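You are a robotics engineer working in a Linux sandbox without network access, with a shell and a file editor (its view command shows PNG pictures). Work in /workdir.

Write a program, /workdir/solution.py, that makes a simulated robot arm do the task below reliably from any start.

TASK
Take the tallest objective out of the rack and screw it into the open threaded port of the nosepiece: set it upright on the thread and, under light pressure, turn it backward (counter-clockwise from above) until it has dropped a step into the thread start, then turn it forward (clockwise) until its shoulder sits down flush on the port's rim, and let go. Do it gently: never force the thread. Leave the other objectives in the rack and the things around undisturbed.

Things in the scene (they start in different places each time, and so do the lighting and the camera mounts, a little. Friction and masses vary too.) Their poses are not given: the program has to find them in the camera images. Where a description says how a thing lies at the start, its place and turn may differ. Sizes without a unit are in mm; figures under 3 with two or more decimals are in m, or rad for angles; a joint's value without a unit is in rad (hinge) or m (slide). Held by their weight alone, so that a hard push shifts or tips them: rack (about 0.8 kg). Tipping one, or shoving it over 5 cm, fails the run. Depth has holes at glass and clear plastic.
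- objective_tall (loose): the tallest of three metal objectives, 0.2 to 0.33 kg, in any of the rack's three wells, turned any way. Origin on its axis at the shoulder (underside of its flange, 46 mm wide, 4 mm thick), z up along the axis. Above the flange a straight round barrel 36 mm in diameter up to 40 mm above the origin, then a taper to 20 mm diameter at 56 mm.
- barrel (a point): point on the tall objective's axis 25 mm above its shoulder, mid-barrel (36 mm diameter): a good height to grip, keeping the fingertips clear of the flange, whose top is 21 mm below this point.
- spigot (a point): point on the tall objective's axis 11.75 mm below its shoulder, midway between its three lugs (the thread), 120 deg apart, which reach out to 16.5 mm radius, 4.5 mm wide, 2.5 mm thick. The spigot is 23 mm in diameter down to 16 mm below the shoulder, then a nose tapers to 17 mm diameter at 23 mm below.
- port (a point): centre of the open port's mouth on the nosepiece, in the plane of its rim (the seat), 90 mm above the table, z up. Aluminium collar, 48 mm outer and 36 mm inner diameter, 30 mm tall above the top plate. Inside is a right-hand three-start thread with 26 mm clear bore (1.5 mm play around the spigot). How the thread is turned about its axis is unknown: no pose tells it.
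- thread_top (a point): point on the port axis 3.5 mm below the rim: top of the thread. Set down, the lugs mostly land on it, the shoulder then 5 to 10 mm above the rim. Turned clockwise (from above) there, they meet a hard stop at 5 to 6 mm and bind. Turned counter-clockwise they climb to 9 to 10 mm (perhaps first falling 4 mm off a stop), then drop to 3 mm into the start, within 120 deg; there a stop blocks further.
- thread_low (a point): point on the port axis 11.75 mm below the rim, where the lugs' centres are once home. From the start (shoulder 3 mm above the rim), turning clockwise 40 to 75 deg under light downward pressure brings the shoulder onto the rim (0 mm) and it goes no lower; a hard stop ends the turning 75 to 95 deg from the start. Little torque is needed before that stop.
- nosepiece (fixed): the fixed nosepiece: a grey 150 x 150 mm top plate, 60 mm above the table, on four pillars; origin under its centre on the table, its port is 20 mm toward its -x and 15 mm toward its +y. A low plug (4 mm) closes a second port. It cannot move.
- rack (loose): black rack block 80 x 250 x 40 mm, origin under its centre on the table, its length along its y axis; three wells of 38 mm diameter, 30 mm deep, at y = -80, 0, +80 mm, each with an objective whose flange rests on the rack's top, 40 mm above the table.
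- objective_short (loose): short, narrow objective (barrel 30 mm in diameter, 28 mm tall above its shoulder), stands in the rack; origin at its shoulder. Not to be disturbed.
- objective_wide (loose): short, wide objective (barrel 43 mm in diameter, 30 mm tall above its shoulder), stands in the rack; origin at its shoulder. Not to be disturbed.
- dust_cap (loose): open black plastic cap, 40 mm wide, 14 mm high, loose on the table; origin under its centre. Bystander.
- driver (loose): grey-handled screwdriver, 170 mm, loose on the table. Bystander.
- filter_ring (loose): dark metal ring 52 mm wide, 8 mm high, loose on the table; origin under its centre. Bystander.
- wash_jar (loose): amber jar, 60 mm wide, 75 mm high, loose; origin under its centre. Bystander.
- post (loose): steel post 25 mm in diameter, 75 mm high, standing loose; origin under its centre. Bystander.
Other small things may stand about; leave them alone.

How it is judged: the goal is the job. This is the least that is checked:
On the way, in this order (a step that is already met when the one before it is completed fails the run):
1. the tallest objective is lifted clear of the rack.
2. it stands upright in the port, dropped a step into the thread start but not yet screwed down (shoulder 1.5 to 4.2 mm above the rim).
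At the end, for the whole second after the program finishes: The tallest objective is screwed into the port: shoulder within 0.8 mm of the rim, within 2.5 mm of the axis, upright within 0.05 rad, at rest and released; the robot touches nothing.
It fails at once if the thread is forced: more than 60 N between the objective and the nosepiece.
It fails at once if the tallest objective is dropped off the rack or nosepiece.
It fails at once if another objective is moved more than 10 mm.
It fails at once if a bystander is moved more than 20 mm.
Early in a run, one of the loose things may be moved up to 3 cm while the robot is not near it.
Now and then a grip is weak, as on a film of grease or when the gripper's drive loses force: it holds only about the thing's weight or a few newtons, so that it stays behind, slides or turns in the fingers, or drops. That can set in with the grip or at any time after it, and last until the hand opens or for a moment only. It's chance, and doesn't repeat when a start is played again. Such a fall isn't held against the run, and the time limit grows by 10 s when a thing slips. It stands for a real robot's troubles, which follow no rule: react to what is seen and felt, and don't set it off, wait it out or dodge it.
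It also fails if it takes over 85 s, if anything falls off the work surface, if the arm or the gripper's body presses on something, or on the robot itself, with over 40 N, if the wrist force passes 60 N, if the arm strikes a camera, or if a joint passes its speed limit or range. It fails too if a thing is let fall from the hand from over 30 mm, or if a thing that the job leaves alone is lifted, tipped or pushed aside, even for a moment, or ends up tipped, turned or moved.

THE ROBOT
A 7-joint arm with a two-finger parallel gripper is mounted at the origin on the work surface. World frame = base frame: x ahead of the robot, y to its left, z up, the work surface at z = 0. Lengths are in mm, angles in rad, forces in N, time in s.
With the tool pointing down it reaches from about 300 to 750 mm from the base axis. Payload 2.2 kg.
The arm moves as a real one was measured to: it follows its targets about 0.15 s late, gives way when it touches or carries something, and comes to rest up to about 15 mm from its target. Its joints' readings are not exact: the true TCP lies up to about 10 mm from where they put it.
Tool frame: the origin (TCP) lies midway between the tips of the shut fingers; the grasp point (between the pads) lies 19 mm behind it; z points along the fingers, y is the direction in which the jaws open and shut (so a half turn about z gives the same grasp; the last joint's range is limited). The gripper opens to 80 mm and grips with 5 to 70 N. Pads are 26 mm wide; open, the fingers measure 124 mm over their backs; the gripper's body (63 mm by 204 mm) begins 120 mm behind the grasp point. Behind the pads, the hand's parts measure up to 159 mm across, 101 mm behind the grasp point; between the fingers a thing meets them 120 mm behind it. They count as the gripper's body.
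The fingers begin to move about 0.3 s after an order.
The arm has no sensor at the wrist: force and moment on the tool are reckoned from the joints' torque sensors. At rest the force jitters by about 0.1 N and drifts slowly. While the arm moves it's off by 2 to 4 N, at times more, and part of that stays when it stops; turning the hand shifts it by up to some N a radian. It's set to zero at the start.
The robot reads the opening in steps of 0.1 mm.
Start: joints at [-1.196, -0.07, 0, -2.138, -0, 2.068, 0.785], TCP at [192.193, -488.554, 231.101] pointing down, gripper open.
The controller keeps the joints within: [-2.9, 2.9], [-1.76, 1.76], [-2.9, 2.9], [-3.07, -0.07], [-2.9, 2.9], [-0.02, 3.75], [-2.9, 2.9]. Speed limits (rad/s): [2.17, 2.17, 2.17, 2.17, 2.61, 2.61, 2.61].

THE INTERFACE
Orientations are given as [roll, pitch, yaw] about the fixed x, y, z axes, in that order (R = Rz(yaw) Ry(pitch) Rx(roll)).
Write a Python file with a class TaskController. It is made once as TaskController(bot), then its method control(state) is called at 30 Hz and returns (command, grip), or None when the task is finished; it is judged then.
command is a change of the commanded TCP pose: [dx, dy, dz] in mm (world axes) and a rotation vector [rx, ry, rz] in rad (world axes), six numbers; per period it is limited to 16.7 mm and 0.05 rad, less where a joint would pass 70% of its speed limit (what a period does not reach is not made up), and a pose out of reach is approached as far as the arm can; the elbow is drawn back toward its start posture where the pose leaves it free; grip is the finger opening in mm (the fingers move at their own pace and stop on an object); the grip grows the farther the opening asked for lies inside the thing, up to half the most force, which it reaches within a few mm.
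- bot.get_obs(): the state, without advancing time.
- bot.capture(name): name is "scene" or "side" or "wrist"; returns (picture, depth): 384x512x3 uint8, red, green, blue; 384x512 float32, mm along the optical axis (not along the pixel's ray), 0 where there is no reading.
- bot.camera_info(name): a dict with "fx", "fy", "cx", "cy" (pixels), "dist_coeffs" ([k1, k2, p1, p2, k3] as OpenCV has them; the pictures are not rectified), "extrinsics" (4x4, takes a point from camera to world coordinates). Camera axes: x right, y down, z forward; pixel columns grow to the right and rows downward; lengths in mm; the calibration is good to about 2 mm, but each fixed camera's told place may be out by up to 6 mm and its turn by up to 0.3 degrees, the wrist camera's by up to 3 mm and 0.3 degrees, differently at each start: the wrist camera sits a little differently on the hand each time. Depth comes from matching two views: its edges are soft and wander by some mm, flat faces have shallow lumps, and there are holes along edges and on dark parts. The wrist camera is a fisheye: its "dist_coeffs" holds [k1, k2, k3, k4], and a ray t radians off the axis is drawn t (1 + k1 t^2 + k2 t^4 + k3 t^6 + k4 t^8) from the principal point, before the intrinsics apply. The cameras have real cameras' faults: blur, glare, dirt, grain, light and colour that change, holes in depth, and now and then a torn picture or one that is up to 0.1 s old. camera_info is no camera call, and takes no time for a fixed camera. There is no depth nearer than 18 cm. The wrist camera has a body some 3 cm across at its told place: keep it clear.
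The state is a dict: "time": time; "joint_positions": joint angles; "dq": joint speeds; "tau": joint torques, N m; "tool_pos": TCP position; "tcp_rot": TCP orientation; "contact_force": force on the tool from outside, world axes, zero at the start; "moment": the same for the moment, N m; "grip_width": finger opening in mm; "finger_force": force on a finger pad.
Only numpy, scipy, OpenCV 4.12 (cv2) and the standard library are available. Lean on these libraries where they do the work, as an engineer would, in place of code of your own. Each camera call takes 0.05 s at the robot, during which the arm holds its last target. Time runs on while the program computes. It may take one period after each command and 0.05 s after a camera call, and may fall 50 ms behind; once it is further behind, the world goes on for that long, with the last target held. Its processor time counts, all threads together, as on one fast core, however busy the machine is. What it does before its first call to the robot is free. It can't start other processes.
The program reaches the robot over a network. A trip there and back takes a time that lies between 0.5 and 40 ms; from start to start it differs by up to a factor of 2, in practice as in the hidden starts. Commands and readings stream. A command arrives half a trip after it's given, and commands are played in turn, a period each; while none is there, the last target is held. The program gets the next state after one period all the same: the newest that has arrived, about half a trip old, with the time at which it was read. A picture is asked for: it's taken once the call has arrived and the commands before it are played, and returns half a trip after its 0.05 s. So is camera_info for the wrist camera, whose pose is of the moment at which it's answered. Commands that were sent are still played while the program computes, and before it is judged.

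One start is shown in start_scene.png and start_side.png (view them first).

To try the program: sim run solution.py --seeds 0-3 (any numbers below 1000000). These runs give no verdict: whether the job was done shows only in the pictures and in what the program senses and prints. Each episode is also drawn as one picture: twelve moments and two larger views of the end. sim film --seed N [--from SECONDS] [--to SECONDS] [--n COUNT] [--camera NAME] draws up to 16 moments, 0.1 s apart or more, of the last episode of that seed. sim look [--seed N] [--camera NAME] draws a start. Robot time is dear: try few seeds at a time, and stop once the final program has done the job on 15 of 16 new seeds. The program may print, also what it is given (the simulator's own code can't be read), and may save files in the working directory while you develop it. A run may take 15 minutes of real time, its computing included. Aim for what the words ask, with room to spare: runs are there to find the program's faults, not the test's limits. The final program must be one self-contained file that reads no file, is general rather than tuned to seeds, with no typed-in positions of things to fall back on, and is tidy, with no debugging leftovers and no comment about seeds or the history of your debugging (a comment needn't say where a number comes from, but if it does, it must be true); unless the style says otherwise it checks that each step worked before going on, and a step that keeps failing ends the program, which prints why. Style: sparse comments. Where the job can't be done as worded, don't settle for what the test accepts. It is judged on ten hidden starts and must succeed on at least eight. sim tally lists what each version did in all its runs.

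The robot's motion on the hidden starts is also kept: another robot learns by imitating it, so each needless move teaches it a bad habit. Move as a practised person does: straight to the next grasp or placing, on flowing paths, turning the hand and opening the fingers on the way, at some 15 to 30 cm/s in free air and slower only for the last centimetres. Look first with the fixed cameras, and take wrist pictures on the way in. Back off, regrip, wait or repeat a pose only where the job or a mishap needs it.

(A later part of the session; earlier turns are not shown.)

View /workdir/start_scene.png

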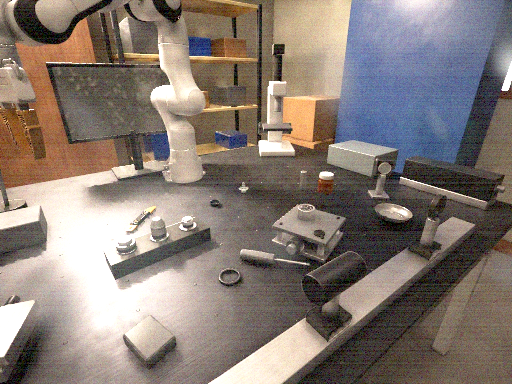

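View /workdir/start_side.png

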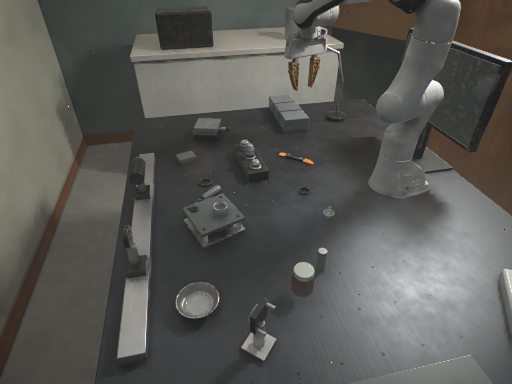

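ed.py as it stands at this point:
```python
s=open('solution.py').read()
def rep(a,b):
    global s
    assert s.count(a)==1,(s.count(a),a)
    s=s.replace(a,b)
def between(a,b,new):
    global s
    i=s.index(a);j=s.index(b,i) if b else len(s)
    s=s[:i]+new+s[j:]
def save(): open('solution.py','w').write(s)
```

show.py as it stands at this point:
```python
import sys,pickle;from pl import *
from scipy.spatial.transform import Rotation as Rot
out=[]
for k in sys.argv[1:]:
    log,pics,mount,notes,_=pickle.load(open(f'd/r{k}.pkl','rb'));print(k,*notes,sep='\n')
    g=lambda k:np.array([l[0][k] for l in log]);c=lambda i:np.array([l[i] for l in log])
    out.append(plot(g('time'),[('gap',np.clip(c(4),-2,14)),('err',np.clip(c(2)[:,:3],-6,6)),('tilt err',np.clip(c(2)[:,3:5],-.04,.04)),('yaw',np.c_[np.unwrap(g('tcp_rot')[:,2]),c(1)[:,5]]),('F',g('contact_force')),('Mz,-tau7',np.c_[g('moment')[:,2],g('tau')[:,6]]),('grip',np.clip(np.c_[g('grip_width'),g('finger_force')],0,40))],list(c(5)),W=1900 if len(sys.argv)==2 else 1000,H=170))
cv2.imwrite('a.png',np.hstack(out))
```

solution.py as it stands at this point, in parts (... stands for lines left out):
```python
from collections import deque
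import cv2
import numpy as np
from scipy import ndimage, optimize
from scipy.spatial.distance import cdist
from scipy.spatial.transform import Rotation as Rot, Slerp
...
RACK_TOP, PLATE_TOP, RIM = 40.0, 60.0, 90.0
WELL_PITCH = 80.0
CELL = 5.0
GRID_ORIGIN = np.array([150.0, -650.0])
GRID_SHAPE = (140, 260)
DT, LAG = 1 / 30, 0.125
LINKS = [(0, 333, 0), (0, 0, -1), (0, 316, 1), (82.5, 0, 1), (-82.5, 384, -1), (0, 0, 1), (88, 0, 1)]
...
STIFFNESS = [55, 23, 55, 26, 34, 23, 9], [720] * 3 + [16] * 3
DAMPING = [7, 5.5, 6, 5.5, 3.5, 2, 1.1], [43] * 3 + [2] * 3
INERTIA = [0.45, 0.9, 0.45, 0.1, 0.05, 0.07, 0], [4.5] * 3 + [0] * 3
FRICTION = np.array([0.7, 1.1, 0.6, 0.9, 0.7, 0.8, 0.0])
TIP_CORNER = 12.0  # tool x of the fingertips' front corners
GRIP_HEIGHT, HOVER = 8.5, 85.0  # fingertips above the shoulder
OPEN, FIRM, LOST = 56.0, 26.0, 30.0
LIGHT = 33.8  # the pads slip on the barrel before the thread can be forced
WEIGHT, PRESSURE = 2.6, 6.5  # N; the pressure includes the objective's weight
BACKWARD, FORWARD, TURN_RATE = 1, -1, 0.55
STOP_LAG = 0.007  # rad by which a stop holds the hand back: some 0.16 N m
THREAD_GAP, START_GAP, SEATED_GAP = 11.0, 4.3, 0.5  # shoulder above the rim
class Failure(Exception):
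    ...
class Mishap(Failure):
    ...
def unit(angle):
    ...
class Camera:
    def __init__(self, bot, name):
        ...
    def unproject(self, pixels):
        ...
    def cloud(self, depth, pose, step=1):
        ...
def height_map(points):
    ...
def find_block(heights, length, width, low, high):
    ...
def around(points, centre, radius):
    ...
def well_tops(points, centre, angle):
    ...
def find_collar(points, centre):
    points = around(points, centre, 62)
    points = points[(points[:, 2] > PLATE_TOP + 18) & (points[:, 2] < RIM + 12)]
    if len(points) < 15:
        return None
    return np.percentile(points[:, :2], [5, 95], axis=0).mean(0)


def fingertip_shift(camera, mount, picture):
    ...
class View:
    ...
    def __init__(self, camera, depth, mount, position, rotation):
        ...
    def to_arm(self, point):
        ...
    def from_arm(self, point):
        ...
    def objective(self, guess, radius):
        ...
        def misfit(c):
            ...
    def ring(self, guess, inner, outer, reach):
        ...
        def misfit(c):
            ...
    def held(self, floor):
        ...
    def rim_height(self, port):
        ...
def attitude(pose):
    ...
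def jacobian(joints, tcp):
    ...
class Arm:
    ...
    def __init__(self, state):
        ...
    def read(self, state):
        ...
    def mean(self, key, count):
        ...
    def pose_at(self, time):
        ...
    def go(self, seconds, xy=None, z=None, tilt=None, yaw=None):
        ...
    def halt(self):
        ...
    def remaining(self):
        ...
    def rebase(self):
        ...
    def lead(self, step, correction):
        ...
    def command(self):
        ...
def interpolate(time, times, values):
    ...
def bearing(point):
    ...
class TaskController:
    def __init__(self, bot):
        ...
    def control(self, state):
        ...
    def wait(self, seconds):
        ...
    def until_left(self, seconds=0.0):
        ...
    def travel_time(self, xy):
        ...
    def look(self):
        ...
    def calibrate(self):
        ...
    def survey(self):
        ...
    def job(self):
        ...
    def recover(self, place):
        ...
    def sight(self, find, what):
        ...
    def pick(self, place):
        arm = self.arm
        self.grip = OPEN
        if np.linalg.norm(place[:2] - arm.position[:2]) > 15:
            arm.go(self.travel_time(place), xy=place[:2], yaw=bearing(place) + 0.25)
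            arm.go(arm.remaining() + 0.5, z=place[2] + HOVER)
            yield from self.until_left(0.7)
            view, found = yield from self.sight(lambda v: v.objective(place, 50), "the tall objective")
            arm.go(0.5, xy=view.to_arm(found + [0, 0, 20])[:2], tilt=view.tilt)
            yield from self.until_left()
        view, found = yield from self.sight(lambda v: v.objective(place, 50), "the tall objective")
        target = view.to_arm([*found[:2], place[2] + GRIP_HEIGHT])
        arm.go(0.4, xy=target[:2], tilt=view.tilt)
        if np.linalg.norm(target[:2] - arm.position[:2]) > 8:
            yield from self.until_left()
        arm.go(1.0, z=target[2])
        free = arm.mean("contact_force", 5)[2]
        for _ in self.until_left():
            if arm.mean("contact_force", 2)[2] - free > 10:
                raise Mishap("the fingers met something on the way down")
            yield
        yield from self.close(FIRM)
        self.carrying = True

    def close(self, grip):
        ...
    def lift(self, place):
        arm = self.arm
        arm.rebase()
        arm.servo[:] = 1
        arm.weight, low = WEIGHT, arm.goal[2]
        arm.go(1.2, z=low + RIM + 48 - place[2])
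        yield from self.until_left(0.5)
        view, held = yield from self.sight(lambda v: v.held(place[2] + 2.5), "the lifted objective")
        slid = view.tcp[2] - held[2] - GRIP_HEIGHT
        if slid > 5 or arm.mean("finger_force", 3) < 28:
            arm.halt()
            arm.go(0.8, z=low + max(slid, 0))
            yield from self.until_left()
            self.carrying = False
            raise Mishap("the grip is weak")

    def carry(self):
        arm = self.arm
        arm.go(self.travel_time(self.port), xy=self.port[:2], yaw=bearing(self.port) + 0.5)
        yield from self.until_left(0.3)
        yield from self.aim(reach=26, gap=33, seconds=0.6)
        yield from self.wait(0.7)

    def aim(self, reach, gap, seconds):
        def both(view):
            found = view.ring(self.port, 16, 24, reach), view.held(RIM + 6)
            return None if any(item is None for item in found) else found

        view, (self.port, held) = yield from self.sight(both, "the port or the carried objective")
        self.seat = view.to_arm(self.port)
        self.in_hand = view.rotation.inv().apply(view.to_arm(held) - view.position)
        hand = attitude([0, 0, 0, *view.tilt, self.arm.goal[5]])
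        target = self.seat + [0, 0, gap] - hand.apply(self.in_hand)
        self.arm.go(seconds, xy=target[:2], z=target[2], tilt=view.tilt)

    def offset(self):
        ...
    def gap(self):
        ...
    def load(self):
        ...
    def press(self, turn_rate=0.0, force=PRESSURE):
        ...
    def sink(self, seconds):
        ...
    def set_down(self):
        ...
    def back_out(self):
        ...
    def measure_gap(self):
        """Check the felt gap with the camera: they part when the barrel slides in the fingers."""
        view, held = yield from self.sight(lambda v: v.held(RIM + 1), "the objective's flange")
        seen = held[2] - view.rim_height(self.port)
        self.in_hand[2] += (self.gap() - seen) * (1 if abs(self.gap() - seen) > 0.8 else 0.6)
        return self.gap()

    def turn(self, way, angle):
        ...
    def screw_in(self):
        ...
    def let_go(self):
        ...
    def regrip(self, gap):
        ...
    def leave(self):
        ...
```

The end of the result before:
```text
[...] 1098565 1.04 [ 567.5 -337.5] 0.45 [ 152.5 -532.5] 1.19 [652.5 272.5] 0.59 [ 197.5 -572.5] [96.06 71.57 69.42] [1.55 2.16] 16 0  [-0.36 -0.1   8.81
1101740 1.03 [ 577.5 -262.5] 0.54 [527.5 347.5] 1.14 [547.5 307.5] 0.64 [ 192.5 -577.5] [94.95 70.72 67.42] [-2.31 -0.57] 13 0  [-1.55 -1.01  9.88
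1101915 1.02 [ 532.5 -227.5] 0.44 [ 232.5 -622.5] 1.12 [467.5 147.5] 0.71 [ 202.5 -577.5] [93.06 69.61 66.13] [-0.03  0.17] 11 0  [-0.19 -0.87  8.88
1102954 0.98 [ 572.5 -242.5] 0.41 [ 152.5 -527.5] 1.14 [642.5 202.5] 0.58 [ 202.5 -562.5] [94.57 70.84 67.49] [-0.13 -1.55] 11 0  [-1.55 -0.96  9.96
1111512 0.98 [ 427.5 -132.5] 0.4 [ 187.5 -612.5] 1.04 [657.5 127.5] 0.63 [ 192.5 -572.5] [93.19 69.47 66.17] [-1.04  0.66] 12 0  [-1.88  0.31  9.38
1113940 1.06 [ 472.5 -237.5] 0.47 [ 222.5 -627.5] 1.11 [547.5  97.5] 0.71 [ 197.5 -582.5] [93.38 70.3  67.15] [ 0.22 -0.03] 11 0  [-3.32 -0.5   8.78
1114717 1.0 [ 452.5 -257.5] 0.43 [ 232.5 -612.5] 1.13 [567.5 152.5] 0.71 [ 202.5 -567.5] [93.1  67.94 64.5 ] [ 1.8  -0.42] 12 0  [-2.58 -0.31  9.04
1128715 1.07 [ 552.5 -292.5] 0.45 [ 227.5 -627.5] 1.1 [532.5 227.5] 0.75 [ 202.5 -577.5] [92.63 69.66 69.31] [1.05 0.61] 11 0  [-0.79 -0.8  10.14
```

```bash
cd /workdir; python3 - <<'E'
from ed import *
rep('''        view, held = yield from self.sight(lambda v: v.held(place[2] + 2.5), "the lifted objective")
        slid = view.tcp[2] - held[2] - GRIP_HEIGHT
''','''        self.locate_in_hand(self.look(), floor=place[2] + 2.5)
        slid = self.in_hand[2] - GRIP_HEIGHT
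''')
rep("slid > 5","slid > 6")
rep("        self.carrying = True\n","        self.carrying, self.in_hand = True, np.array([0, 0, GRIP_HEIGHT])\n")
between("    def aim(self","        hand = attitude",'''    def locate_in_hand(self, view, floor):
        held = view.held(floor) if view.ok else None
        if held is not None:
            self.in_hand = view.rotation.inv().apply(view.to_arm(held) - view.position)

    def aim(self, reach, gap, seconds):
        view, self.port = yield from self.sight(lambda v: v.ring(self.port, 16, 24, reach), "the port")
        self.seat = view.to_arm(self.port)
        self.locate_in_hand(view, floor=RIM + 6)
''')
rep('''        view, held = yield from self.sight(lambda v: v.held(RIM + 1), "the objective's flange")
''','''        try:
            view, held = yield from self.sight(lambda v: v.held(RIM + 1), "the objective's flange")
        except Mishap as reason:
            print("Going by feel:", reason)
            return self.gap()
''')
rep('''    return np.percentile(points[:, :2], [5, 95], axis=0).mean(0)
''','''    port = np.percentile(points[:, :2], [5, 95], axis=0).mean(0)
    return port if 10 < np.linalg.norm(port - centre) < 40 else None
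''')
save()
E
cat > inj.py <<'E'
def _hook(s,r,tag):
    k=int(s.fixed[0].pose[0,3]*1000);d=s.__dict__
    if k in(1089657,1097071):
        on=tag=='screw_in.turn' and (k==1089657 or r[0][5]<-.01 and s.gap()<3)
        if on and 'w' not in d: s.w=1
        if d.get('w') and r[1]>40: s.w=0
        if d.get('w'): return r[0],35.7
    return r
TaskController.hook=_hook
_aim=_T.aim
def aim(s,reach,gap,seconds):
    yield from _aim(s,reach,gap,seconds)
    if int(s.fixed[0].pose[0,3]*1000)==1102954 and gap==26 and 'w' not in s.__dict__:
        s.w=0;s.seat=s.seat+[7,0,0];s.arm.go(.3,xy=s.arm.goal[:2]+[7,0])
TaskController.aim=aim
E
cat solution.py tail.py inj.py > dev.py; sim run dev.py --seeds 6,7,9 | grep -v "drawn\|printed"; python3 show.py 1089657 1097071 >/dev/null
```

View /workdir/a.png

```text
seed 6: ran (17.17 s, 0.28 s of it while the program computed)
  peaks (forces smoothed over 0.04 s; joint_speed as a share of its limit): {'wrist_N': 6.85, 'joint_speed': 0.21}
    Turned backward (drop): shoulder at 2.2 mm
    Turned forward (level): shoulder at -0.5 mm
    Done: the objective is screwed in and released
    log 1097071 | 15.88 objective [417.28 225.37  89.71] [418.94 225.46  96.  ]
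seed 7: ran (22.14 s, 0.29 s of it while the program computed)
  peaks (forces smoothed over 0.04 s; joint_speed as a share of its limit): {'wrist_N': 9.34, 'joint_speed': 0.22}
    Turned backward (drop): shoulder at 5.9 mm
    Turned backward (drop): shoulder at 6.0 mm
    Turned backward (drop): shoulder at 5.2 mm
    Turned backward (drop): shoulder at 3.1 mm
    Turned forward (level): shoulder at -0.3 mm
    Done: the objective is screwed in and released
    log 1089657 | 20.84 objective [517.54 346.18  90.03] [519.48 345.97  95.36]
seed 9: ran (20.44 s, 0.31 s of it while the program computed)
  peaks (forces smoothed over 0.04 s; joint_speed as a share of its limit): {'wrist_N': 5.93, 'joint_speed': 0.21}
    Turned backward (drop): shoulder at 8.6 mm
    Turned backward (drop): shoulder at 2.0 mm
    Turned forward (level): shoulder at -0.3 mm
    Done: the objective is screwed in and released
    log 1102954 | 19.09 objective [627.88 203.62  89.  ] [630.21 202.92  96.63]
3 run
```

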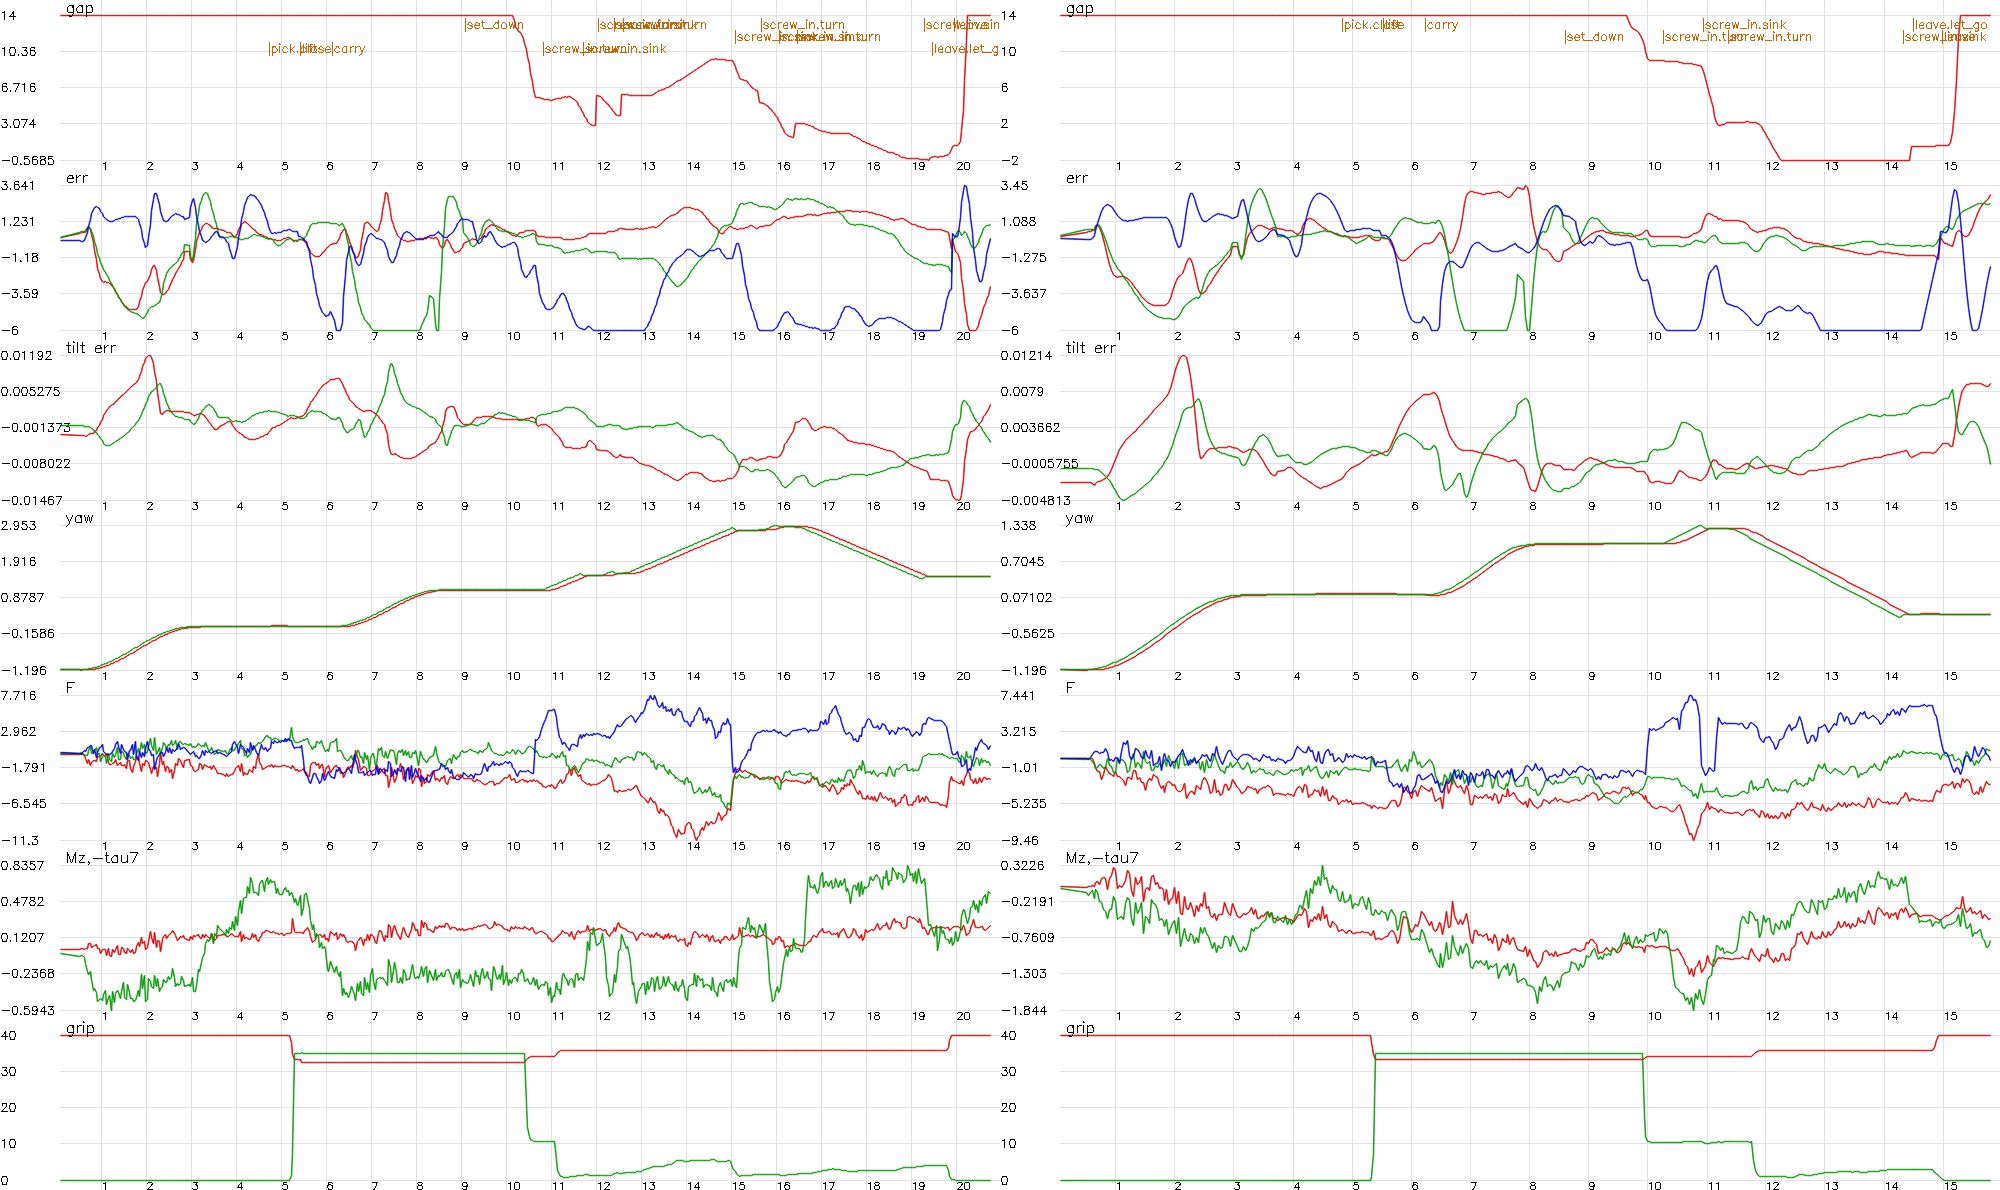

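```bash
cd /workdir; cat > inj.py <<'E'
K=lambda s:int(s.fixed[0].pose[0,3]*1000)
def _hook(s,r,tag):
    d=s.__dict__
    if K(s)==1089657:
        if tag=='carry' and s.arm.position[1]>0 and 'w' not in d: s.w=1
        if d.get('w') and r[1]>40: s.w=0
        if d.get('w'):
            s.w+=1
            if s.w<8: return r[0],37
    return r
TaskController.hook=_hook
_aim=_T.aim;_turn=_T.turn
def aim(s,reach,gap,seconds):
    yield from _aim(s,reach,gap,seconds)
    if K(s)==1097071 and gap==26 and 'w' not in s.__dict__:
        s.w=0;s.seat=s.seat+[10,0,0];s.arm.go(.3,xy=s.arm.goal[:2]+[10,0])
def turn(s,way,angle):
    if K(s)==1097071 and not hasattr(s,f't{way}'):
        setattr(s,f't{way}',1);yield from _turn(s,way,.1 if way>0 else .5);return 'level'
    return (yield from _turn(s,way,angle))
TaskController.aim=aim;TaskController.turn=turn
E
cat solution.py tail.py inj.py > dev.py; sim run dev.py --seeds 6,7 | grep -v "printed"; python3 show.py 1097071; sim film --seed 7 --from 6.5 --to 10.5 --n 12 --camera side
```

View /workdir/a.png

```text
seed 6: ran (27.17 s, 0.33 s of it while the program computed)
  peaks (forces smoothed over 0.04 s; joint_speed as a share of its limit): {'wrist_N': 5.68, 'joint_speed': 0.21}
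    Recovering: the objective slipped out of the fingers
    Turned backward (level): shoulder at 22.4 mm
    Turned backward (drop): shoulder at 2.3 mm
    Turned forward (level): shoulder at 1.8 mm
    Turned forward (stop): shoulder at -0.2 mm
    Done: the objective is screwed in and released
    log 1097071 | 25.82 objective [415.52 225.04  89.85] [417.22 225.06  95.9 ]
seed 7: ran (12.0 s, 1.32 s of it while the program computed)
  peaks (forces smoothed over 0.04 s; joint_speed as a share of its limit): {'wrist_N': 5.9, 'joint_speed': 0.19}
    Recovering: the objective slipped out of the fingers
    Stopped: the tall objective is not seen standing in the rack, or the nosepiece is not seen
    log 1089657 | 9.18 objective None 
seed 6 drawn, picture: /workdir/pics/film_29_6.png
seed 7 drawn, picture: /workdir/pics/film_29_7.png
2 run
1097071
3.02 objective [518.75 -74.32  39.86] [520.39 -75.62  45.97]
3.78 objective [518.23 -73.96  39.78] [519.65 -75.01  46.12]
7.35 objective [519.04 -75.97  39.78] [520.48 -77.    46.26]
7.41 objective [519.05 -75.97  39.62] [520.5  -77.01  46.14]
9.88 held [520.42 -75.5   94.33] [-0.74 -1.47 10.38]
11.47 ring [415.27 225.6   90.  ] [416.56 225.52  96.22]
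11.47 held [413.17 197.67 137.15] [-0.82 -1.51 10.56]
12.22 ring [414.97 225.98  90.  ] [415.89 225.96  96.15]
12.22 held [417.82 224.42 121.24] [-0.39 -1.6  10.36]
15.25 held [425.92 225.13 112.46] [-1.11 -1.18  1.83]
16.52 ring [416.8  226.76  90.  ] [417.54 226.77  96.06]
16.52 held [425.02 224.98 121.39] [-1.12 -1.42  1.92]
19.05 held [416.55 227.57  92.25] [-0.57 -1.01  1.94]
20.28 held [417.54 226.78  91.8 ] [-0.95 -0.98  1.9 ]
24.42 held [416.96 225.74  89.89] [-2.41  0.25  8.3 ]
25.82 objective [415.52 225.04  89.85] [417.22 225.06  95.9 ]
picture: /workdir/pics/part_0_7.png
```

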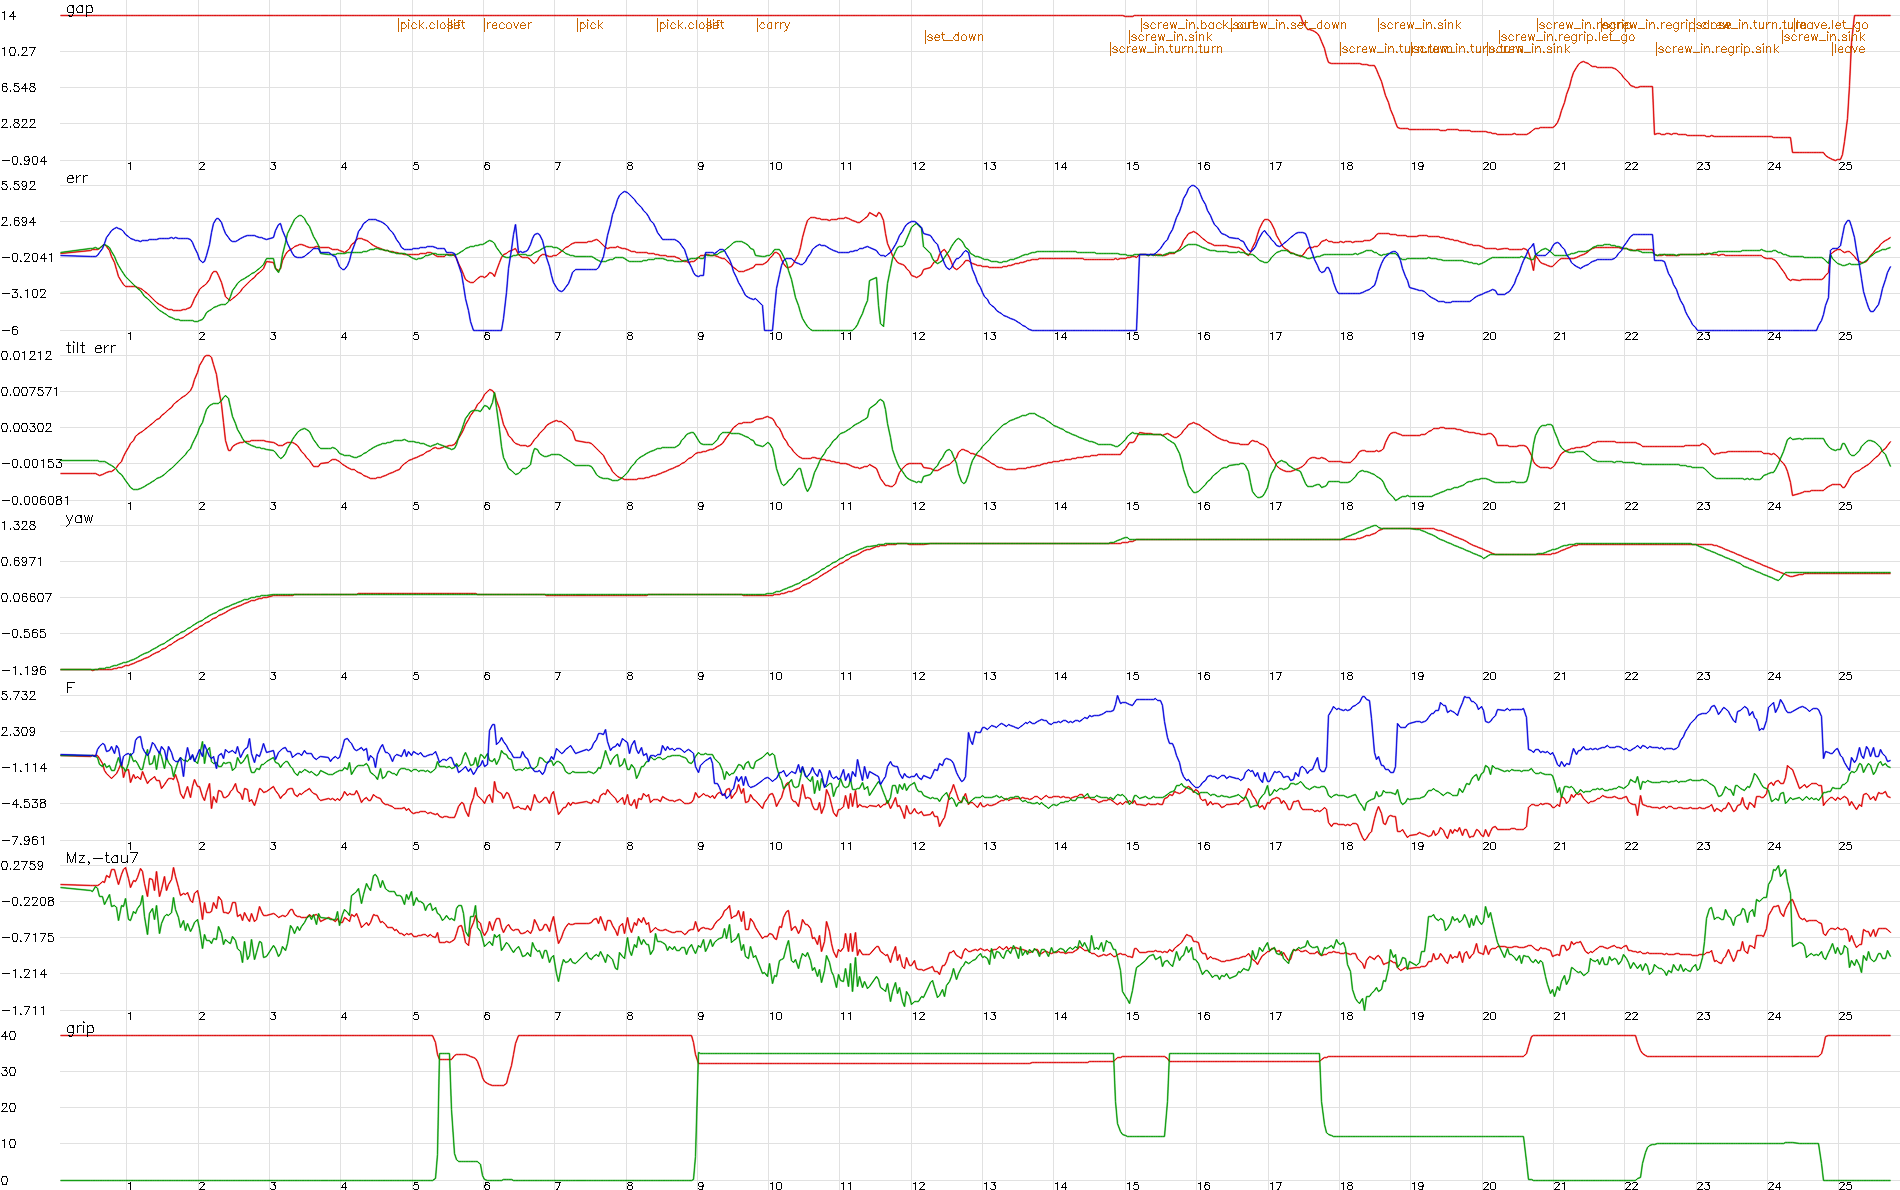

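View /workdir/pics/film_29_7.png

```bash
cd /workdir; sed -n '/^class TaskController/,$p' solution.py
```

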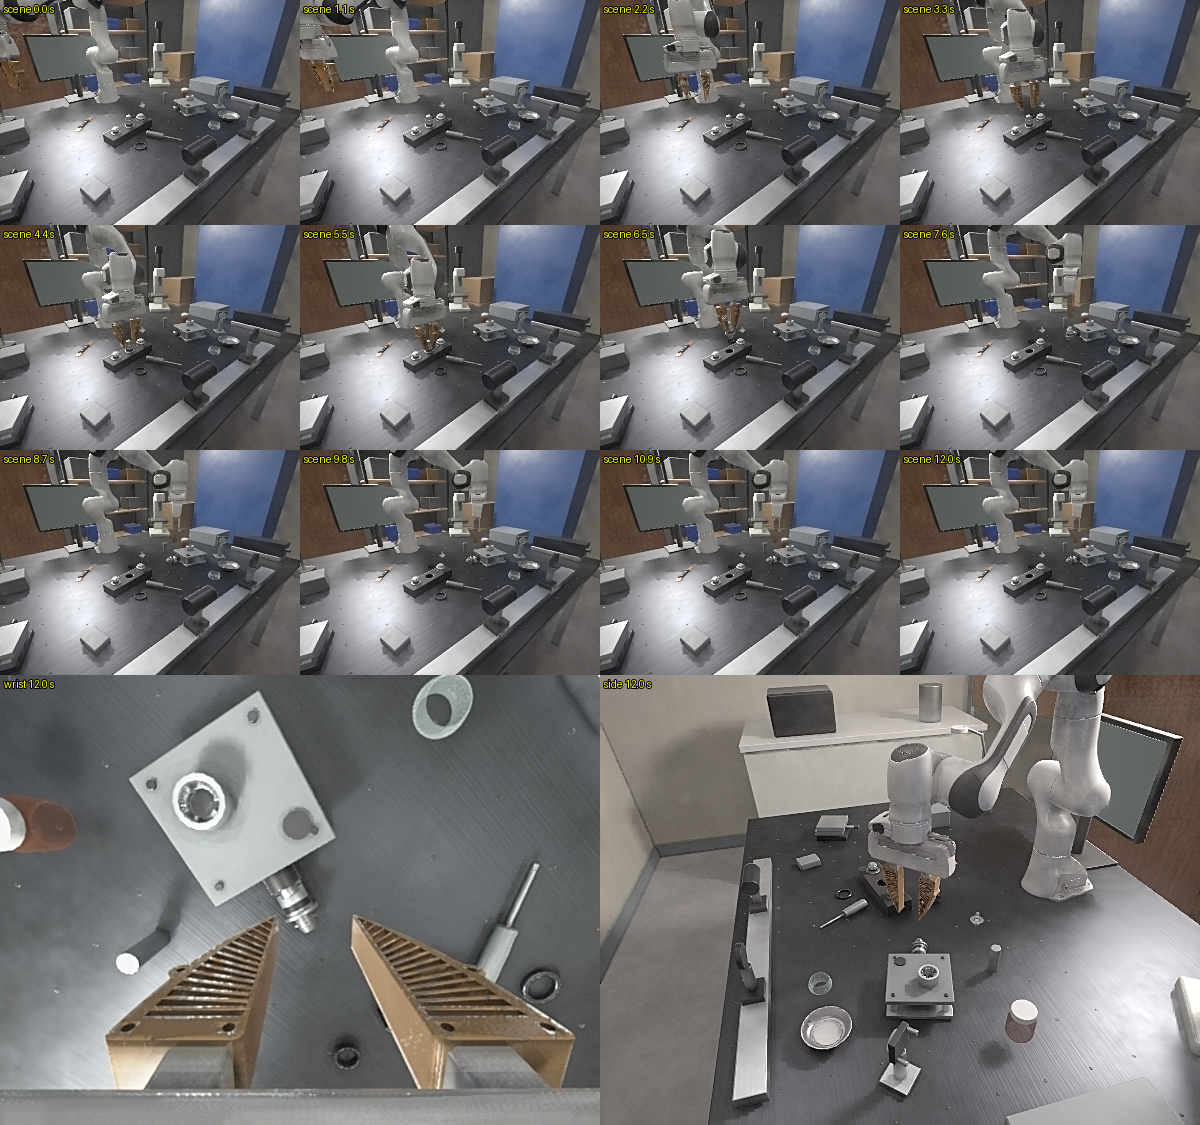

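```text
class TaskController:
    def __init__(self, bot):
        self.bot = bot
        self.fixed = [Camera(bot, name) for name in ("scene", "side")]
        self.wrist = Camera(bot, "wrist")
        self.arm = Arm(bot.get_obs())
        hand = np.eye(4)
        hand[:3, :3], hand[:3, 3] = self.arm.rotation.as_matrix(), self.arm.position
        self.mount = np.linalg.inv(hand) @ self.wrist.pose
        self.grip, self.carrying = 80.0, False
        self.port = self.seat = self.in_hand = self.hanging = None
        self.steps = self.job()

    def control(self, state):
        self.arm.read(state)
        try:
            if self.carrying and state["grip_width"] < LOST:
                self.steps.throw(Mishap("the objective slipped out of the fingers"))
            else:
                next(self.steps)
        except StopIteration:
            return None
        except Failure as reason:
            print("Stopped:", reason)
            return None
        return self.arm.command(), self.grip

    def wait(self, seconds):
        for _ in range(round(seconds / DT)):
            yield

    def until_left(self, seconds=0.0):
        while self.arm.remaining() > seconds:
            yield

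    def travel_time(self, xy):
        return 0.5 + np.linalg.norm(xy[:2] - self.arm.goal[:2]) / 240

    def look(self):
        depth = self.bot.capture("wrist")[1]
        self.arm.read(self.bot.get_obs())
        return View(self.wrist, depth, self.mount, *self.arm.pose_at(self.arm.time - 0.05))

    def calibrate(self):
        for _ in range(3):
            shift = fingertip_shift(self.wrist, self.mount, self.bot.capture("wrist")[0])
            if shift is not None:
                self.mount[:2, 3] -= shift
                return

    def survey(self):
        clouds = []
        for _ in range(4):
            clouds += [camera.cloud(self.bot.capture(camera.name)[1], camera.pose) for camera in self.fixed]
            points = np.vstack(clouds)
            heights = height_map(points)
            rack_score, *rack = find_block(heights, 250, 80, 28, 100)
            plate_score, plate, _ = find_block(heights, 150, 150, 50, 95)
            tops, port = well_tops(points, *rack), find_collar(points, plate)
            if min(rack_score, plate_score) > 0.6 and port is not None and tops[0, 2] > RACK_TOP + 40:
                return np.array([*tops[0, :2], RACK_TOP]), np.array([*port, RIM])
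        raise Failure("the tall objective is not seen standing in the rack, or the nosepiece is not seen")

    def job(self):
        self.calibrate()
        place, self.port = self.survey()
        for _ in range(4):
            try:
                yield from self.pick(place)
                yield from self.lift(place)
                yield from self.carry()
                yield from self.set_down()
                break
            except Mishap as reason:
                print("Recovering:", reason)
                place = yield from self.recover(place)
        else:
            raise Failure("the objective could not be brought to the port")
        yield from self.screw_in()
        yield from self.leave()

    def recover(self, place):
        """Open, rise, and find where the objective stands now."""
        arm = self.arm
        arm.halt()
        if self.carrying and arm.state["grip_width"] >= LOST:
            raise Failure("the objective is in the hand, but it cannot be aimed at the port")
        self.grip, self.carrying = OPEN, False
        yield from self.wait(0.5)
        arm.rebase()
        arm.servo[:], arm.weight = 1, 0.0
        over_port = np.linalg.norm(arm.position[:2] - self.port[:2]) < 60
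        arm.go(0.7, z=max(arm.goal[2], (RIM if over_port else place[2]) + HOVER))
        yield from self.wait(0.8)
        for _ in range(3):
            view = self.look()
            for holder in (place, self.port):
                found = view.objective(holder, 40)
                if found is not None and -3 < found[2] - holder[2] < 15:
                    return found
        return self.survey()[0]

    def sight(self, find, what):
        """Look until find(view) gives something."""
        for _ in range(4):
            view = self.look()
            found = find(view) if view.ok else None
            if found is not None:
                return view, found
            yield from self.wait(0.1)
        raise Mishap(f"{what} is not seen where it should be")

    def pick(self, place):
        arm = self.arm
        self.grip = OPEN
        if np.linalg.norm(place[:2] - arm.position[:2]) > 15:
            arm.go(self.travel_time(place), xy=place[:2], yaw=bearing(place) + 0.25)
            arm.go(arm.remaining() + 0.5, z=place[2] + HOVER)
            yield from self.until_left(0.7)
            view, found = yield from self.sight(lambda v: v.objective(place, 50), "the tall objective")
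            arm.go(0.5, xy=view.to_arm(found + [0, 0, 20])[:2], tilt=view.tilt)
            yield from self.until_left()
        view, found = yield from self.sight(lambda v: v.objective(place, 50), "the tall objective")
        target = view.to_arm([*found[:2], place[2] + GRIP_HEIGHT])
        arm.go(0.4, xy=target[:2], tilt=view.tilt)
        if np.linalg.norm(target[:2] - arm.position[:2]) > 8:
            yield from self.until_left()
        arm.go(1.0, z=target[2])
        free = arm.mean("contact_force", 5)[2]
        for _ in self.until_left():
            if arm.mean("contact_force", 2)[2] - free > 10:
                raise Mishap("the fingers met something on the way down")
            yield
        yield from self.close(FIRM)
        self.carrying, self.in_hand = True, np.array([0, 0, GRIP_HEIGHT])

    def close(self, grip):
        arm = self.arm
        self.grip = grip
        for _ in self.wait(1.5):
            yield
            width = arm.state["grip_width"]
            if width < 40:
                arm.servo[:] = 0
                if abs(arm.mean("grip_width", 4) - width) < 0.15:
                    break
        if not 31 < width < 38:
            raise Mishap("the fingers did not close on the barrel")

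    def lift(self, place):
        arm = self.arm
        arm.rebase()
        arm.servo[:] = 1
        arm.weight, low = WEIGHT, arm.goal[2]
        arm.go(1.2, z=low + RIM + 48 - place[2])
        yield from self.until_left(0.5)
        self.locate_in_hand(self.look(), floor=place[2] + 2.5)
        slid = self.in_hand[2] - GRIP_HEIGHT
        if slid > 6 or arm.mean("finger_force", 3) < 28:
            arm.halt()
            arm.go(0.8, z=low + max(slid, 0))
            yield from self.until_left()
            self.carrying = False
            raise Mishap("the grip is weak")

    def carry(self):
        arm = self.arm
        arm.go(self.travel_time(self.port), xy=self.port[:2], yaw=bearing(self.port) + 0.5)
        yield from self.until_left(0.3)
        yield from self.aim(reach=26, gap=33, seconds=0.6)
        yield from self.wait(0.7)

    def locate_in_hand(self, view, floor):
        held = view.held(floor) if view.ok else None
        if held is not None:
            self.in_hand = view.rotation.inv().apply(view.to_arm(held) - view.position)

    def aim(self, reach, gap, seconds):
        view, self.port = yield from self.sight(lambda v: v.ring(self.port, 16, 24, reach), "the port")
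        self.seat = view.to_arm(self.port)
        self.locate_in_hand(view, floor=RIM + 6)
        hand = attitude([0, 0, 0, *view.tilt, self.arm.goal[5]])
        target = self.seat + [0, 0, gap] - hand.apply(self.in_hand)
        self.arm.go(seconds, xy=target[:2], z=target[2], tilt=view.tilt)

    def offset(self):
        return self.arm.position + self.arm.rotation.apply(self.in_hand) - self.seat

    def gap(self):
        return self.offset()[2]

    def load(self):
        return self.arm.mean("contact_force", 2)[2] - self.hanging

    def press(self, turn_rate=0.0, force=PRESSURE):
        """One period of steady downward force, turning about the objective's own axis."""
        arm = self.arm
        speed = np.clip(3.5 * (self.load() - force), -20, 30)
        swing = np.cross([0, 0, turn_rate * DT], arm.rotation.apply(self.in_hand))
        arm.go(DT, xy=arm.goal[:2] - swing[:2], z=arm.goal[2] + speed * DT, yaw=arm.goal[5] + turn_rate * DT)

    def sink(self, seconds):
        """Press until the objective rests on something."""
        gaps = deque(maxlen=5)
        for _ in self.wait(seconds):
            self.press()
            yield
            gaps.append(self.gap())
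            if len(gaps) == 5 and gaps[0] - gaps[-1] < 0.2 and self.load() > PRESSURE - 1.5:
                return

    def set_down(self):
        arm = self.arm
        for _ in range(3):
            yield from self.aim(reach=12, gap=26, seconds=0.4)
            yield from self.wait(0.3)
            for _ in self.wait(1.5):
                if np.linalg.norm(self.offset()[:2]) < 1.8:
                    break
                yield
            self.hanging = arm.mean("contact_force", 30)[2]
            arm.servo[2] = 0
            for _ in self.sink(4.0):
                if self.gap() < THREAD_GAP + 4:
                    arm.servo[:] = [0.4, 0.4, 0, 0, 0, 0]
                    self.grip, self.carrying = LIGHT, False
                yield
            if self.grip == LIGHT:
                return
            yield from self.back_out()
        raise Failure("the objective does not enter the port")

    def back_out(self):
        arm = self.arm
        self.grip, self.carrying = FIRM, True
        arm.rebase()
        arm.servo[:] = 1
        arm.go(1.0, z=arm.goal[2] + 33 - self.gap())
        yield from self.wait(1.2)

    def measure_gap(self):
        """Check the felt gap with the camera: they part when the barrel slides in the fingers."""
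        try:
            view, held = yield from self.sight(lambda v: v.held(RIM + 1), "the objective's flange")
        except Mishap as reason:
            print("Going by feel:", reason)
            return self.gap()
        seen = held[2] - view.rim_height(self.port)
        self.in_hand[2] += (self.gap() - seen) * (1 if abs(self.gap() - seen) > 0.8 else 0.6)
        return self.gap()

    def turn(self, way, angle):
        """Turn under pressure, and tell what ended it: "stop", "drop", "level" or "range"."""
        arm = self.arm
        start, lags, yaws, gaps, loads = arm.goal[5], [], [], [], []
        outcome = None
        while outcome is None:
            self.press(way * TURN_RATE * min(1, (len(lags) + 1) / 5))
            yield
            lags.append(way * arm.error[5])
            yaws.append(abs(arm.goal[5] - start))
            gaps.append(self.gap())
            loads.append(self.load())
            sloped = np.flatnonzero(np.abs(np.array(gaps) - gaps[-1]) > 0.15)
            level = yaws[-1] - (yaws[sloped[-1]] if len(sloped) else 0.2)
            if len(lags) > 22 and min(lags[-2:]) - np.median(lags[-12:-6]) > STOP_LAG:
                outcome = "stop"
            elif way == BACKWARD and (loads[-1] < max(2.0, max(loads[-5:]) - 4.5) or max(gaps) - gaps[-1] > 1.2):
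                outcome = "drop"
            elif level > (0.22 if gaps[-1] < SEATED_GAP and self.load() > 4 else 1.0):
                outcome = "level"
            elif yaws[-1] > angle or way * arm.state["joint_positions"][6] < -2.6:
                outcome = "range"
        # The hand lags its target: take that lead back so that it does not run on.
        lead = (attitude(arm.plan) * arm.rotation.inv()).as_rotvec()[2]
        arm.go(0.1, yaw=arm.goal[5] - (lead if outcome == "stop" else lead / 2))
        return outcome

    def screw_in(self):
        way = BACKWARD
        for _ in range(10):
            angle = 1.9 if way == FORWARD else 2.4 if self.gap() > START_GAP else 0.2
            outcome = yield from self.turn(way, angle)
            yield from self.sink(2.0)
            gap = yield from self.measure_gap()
            print(f"Turned {'backward' if way == BACKWARD else 'forward'} ({outcome}): shoulder at {gap:.1f} mm")
            if way == FORWARD and gap < SEATED_GAP * (2 if outcome == "stop" else 1):
                return
            progress = way == BACKWARD and (outcome == "drop" or gap < START_GAP)
            way = FORWARD if gap < START_GAP else BACKWARD
            if gap > THREAD_GAP and not progress:
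                yield from self.back_out()
                yield from self.set_down()
            elif outcome != "stop" and not progress:
                yield from self.regrip(gap)
        raise Failure("the objective does not run down the thread")

    def let_go(self):
        arm = self.arm
        self.grip = OPEN
        for _ in self.wait(1.5):
            if arm.state["grip_width"] > 44:
                break
            if arm.state["grip_width"] < 36:
                self.press(force=WEIGHT)
            yield
        else:
            raise Failure("the fingers do not open")
        arm.rebase()
        arm.servo[:], arm.weight = 1, 0.0

    def regrip(self, gap):
        arm = self.arm
        yield from self.let_go()
        yaw = bearing(self.port) + 0.5
        arm.go(0.4 + 1.2 * abs(yaw - arm.goal[5]), xy=self.seat[:2], z=self.seat[2] + gap + GRIP_HEIGHT, yaw=yaw)
        yield from self.until_left()
        yield from self.wait(0.3)
        self.hanging = arm.mean("contact_force", 6)[2] - WEIGHT
        yield from self.close(LIGHT)
        self.in_hand = arm.rotation.inv().apply(self.seat + [0, 0, gap] - arm.position)
        arm.rebase()
        arm.servo[:2] = 0.4
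        yield from self.sink(1.5)

    def leave(self):
        yield from self.let_go()
        self.arm.go(0.7, z=self.arm.goal[2] + 70)
        yield from self.wait(0.85)
        _, found = yield from self.sight(lambda v: v.objective(self.port, 10), "the released objective")
        if found[2] > RIM + 1.8:
            raise Failure("the released objective stands too high")
        print("Done: the objective is screwed in and released")
```

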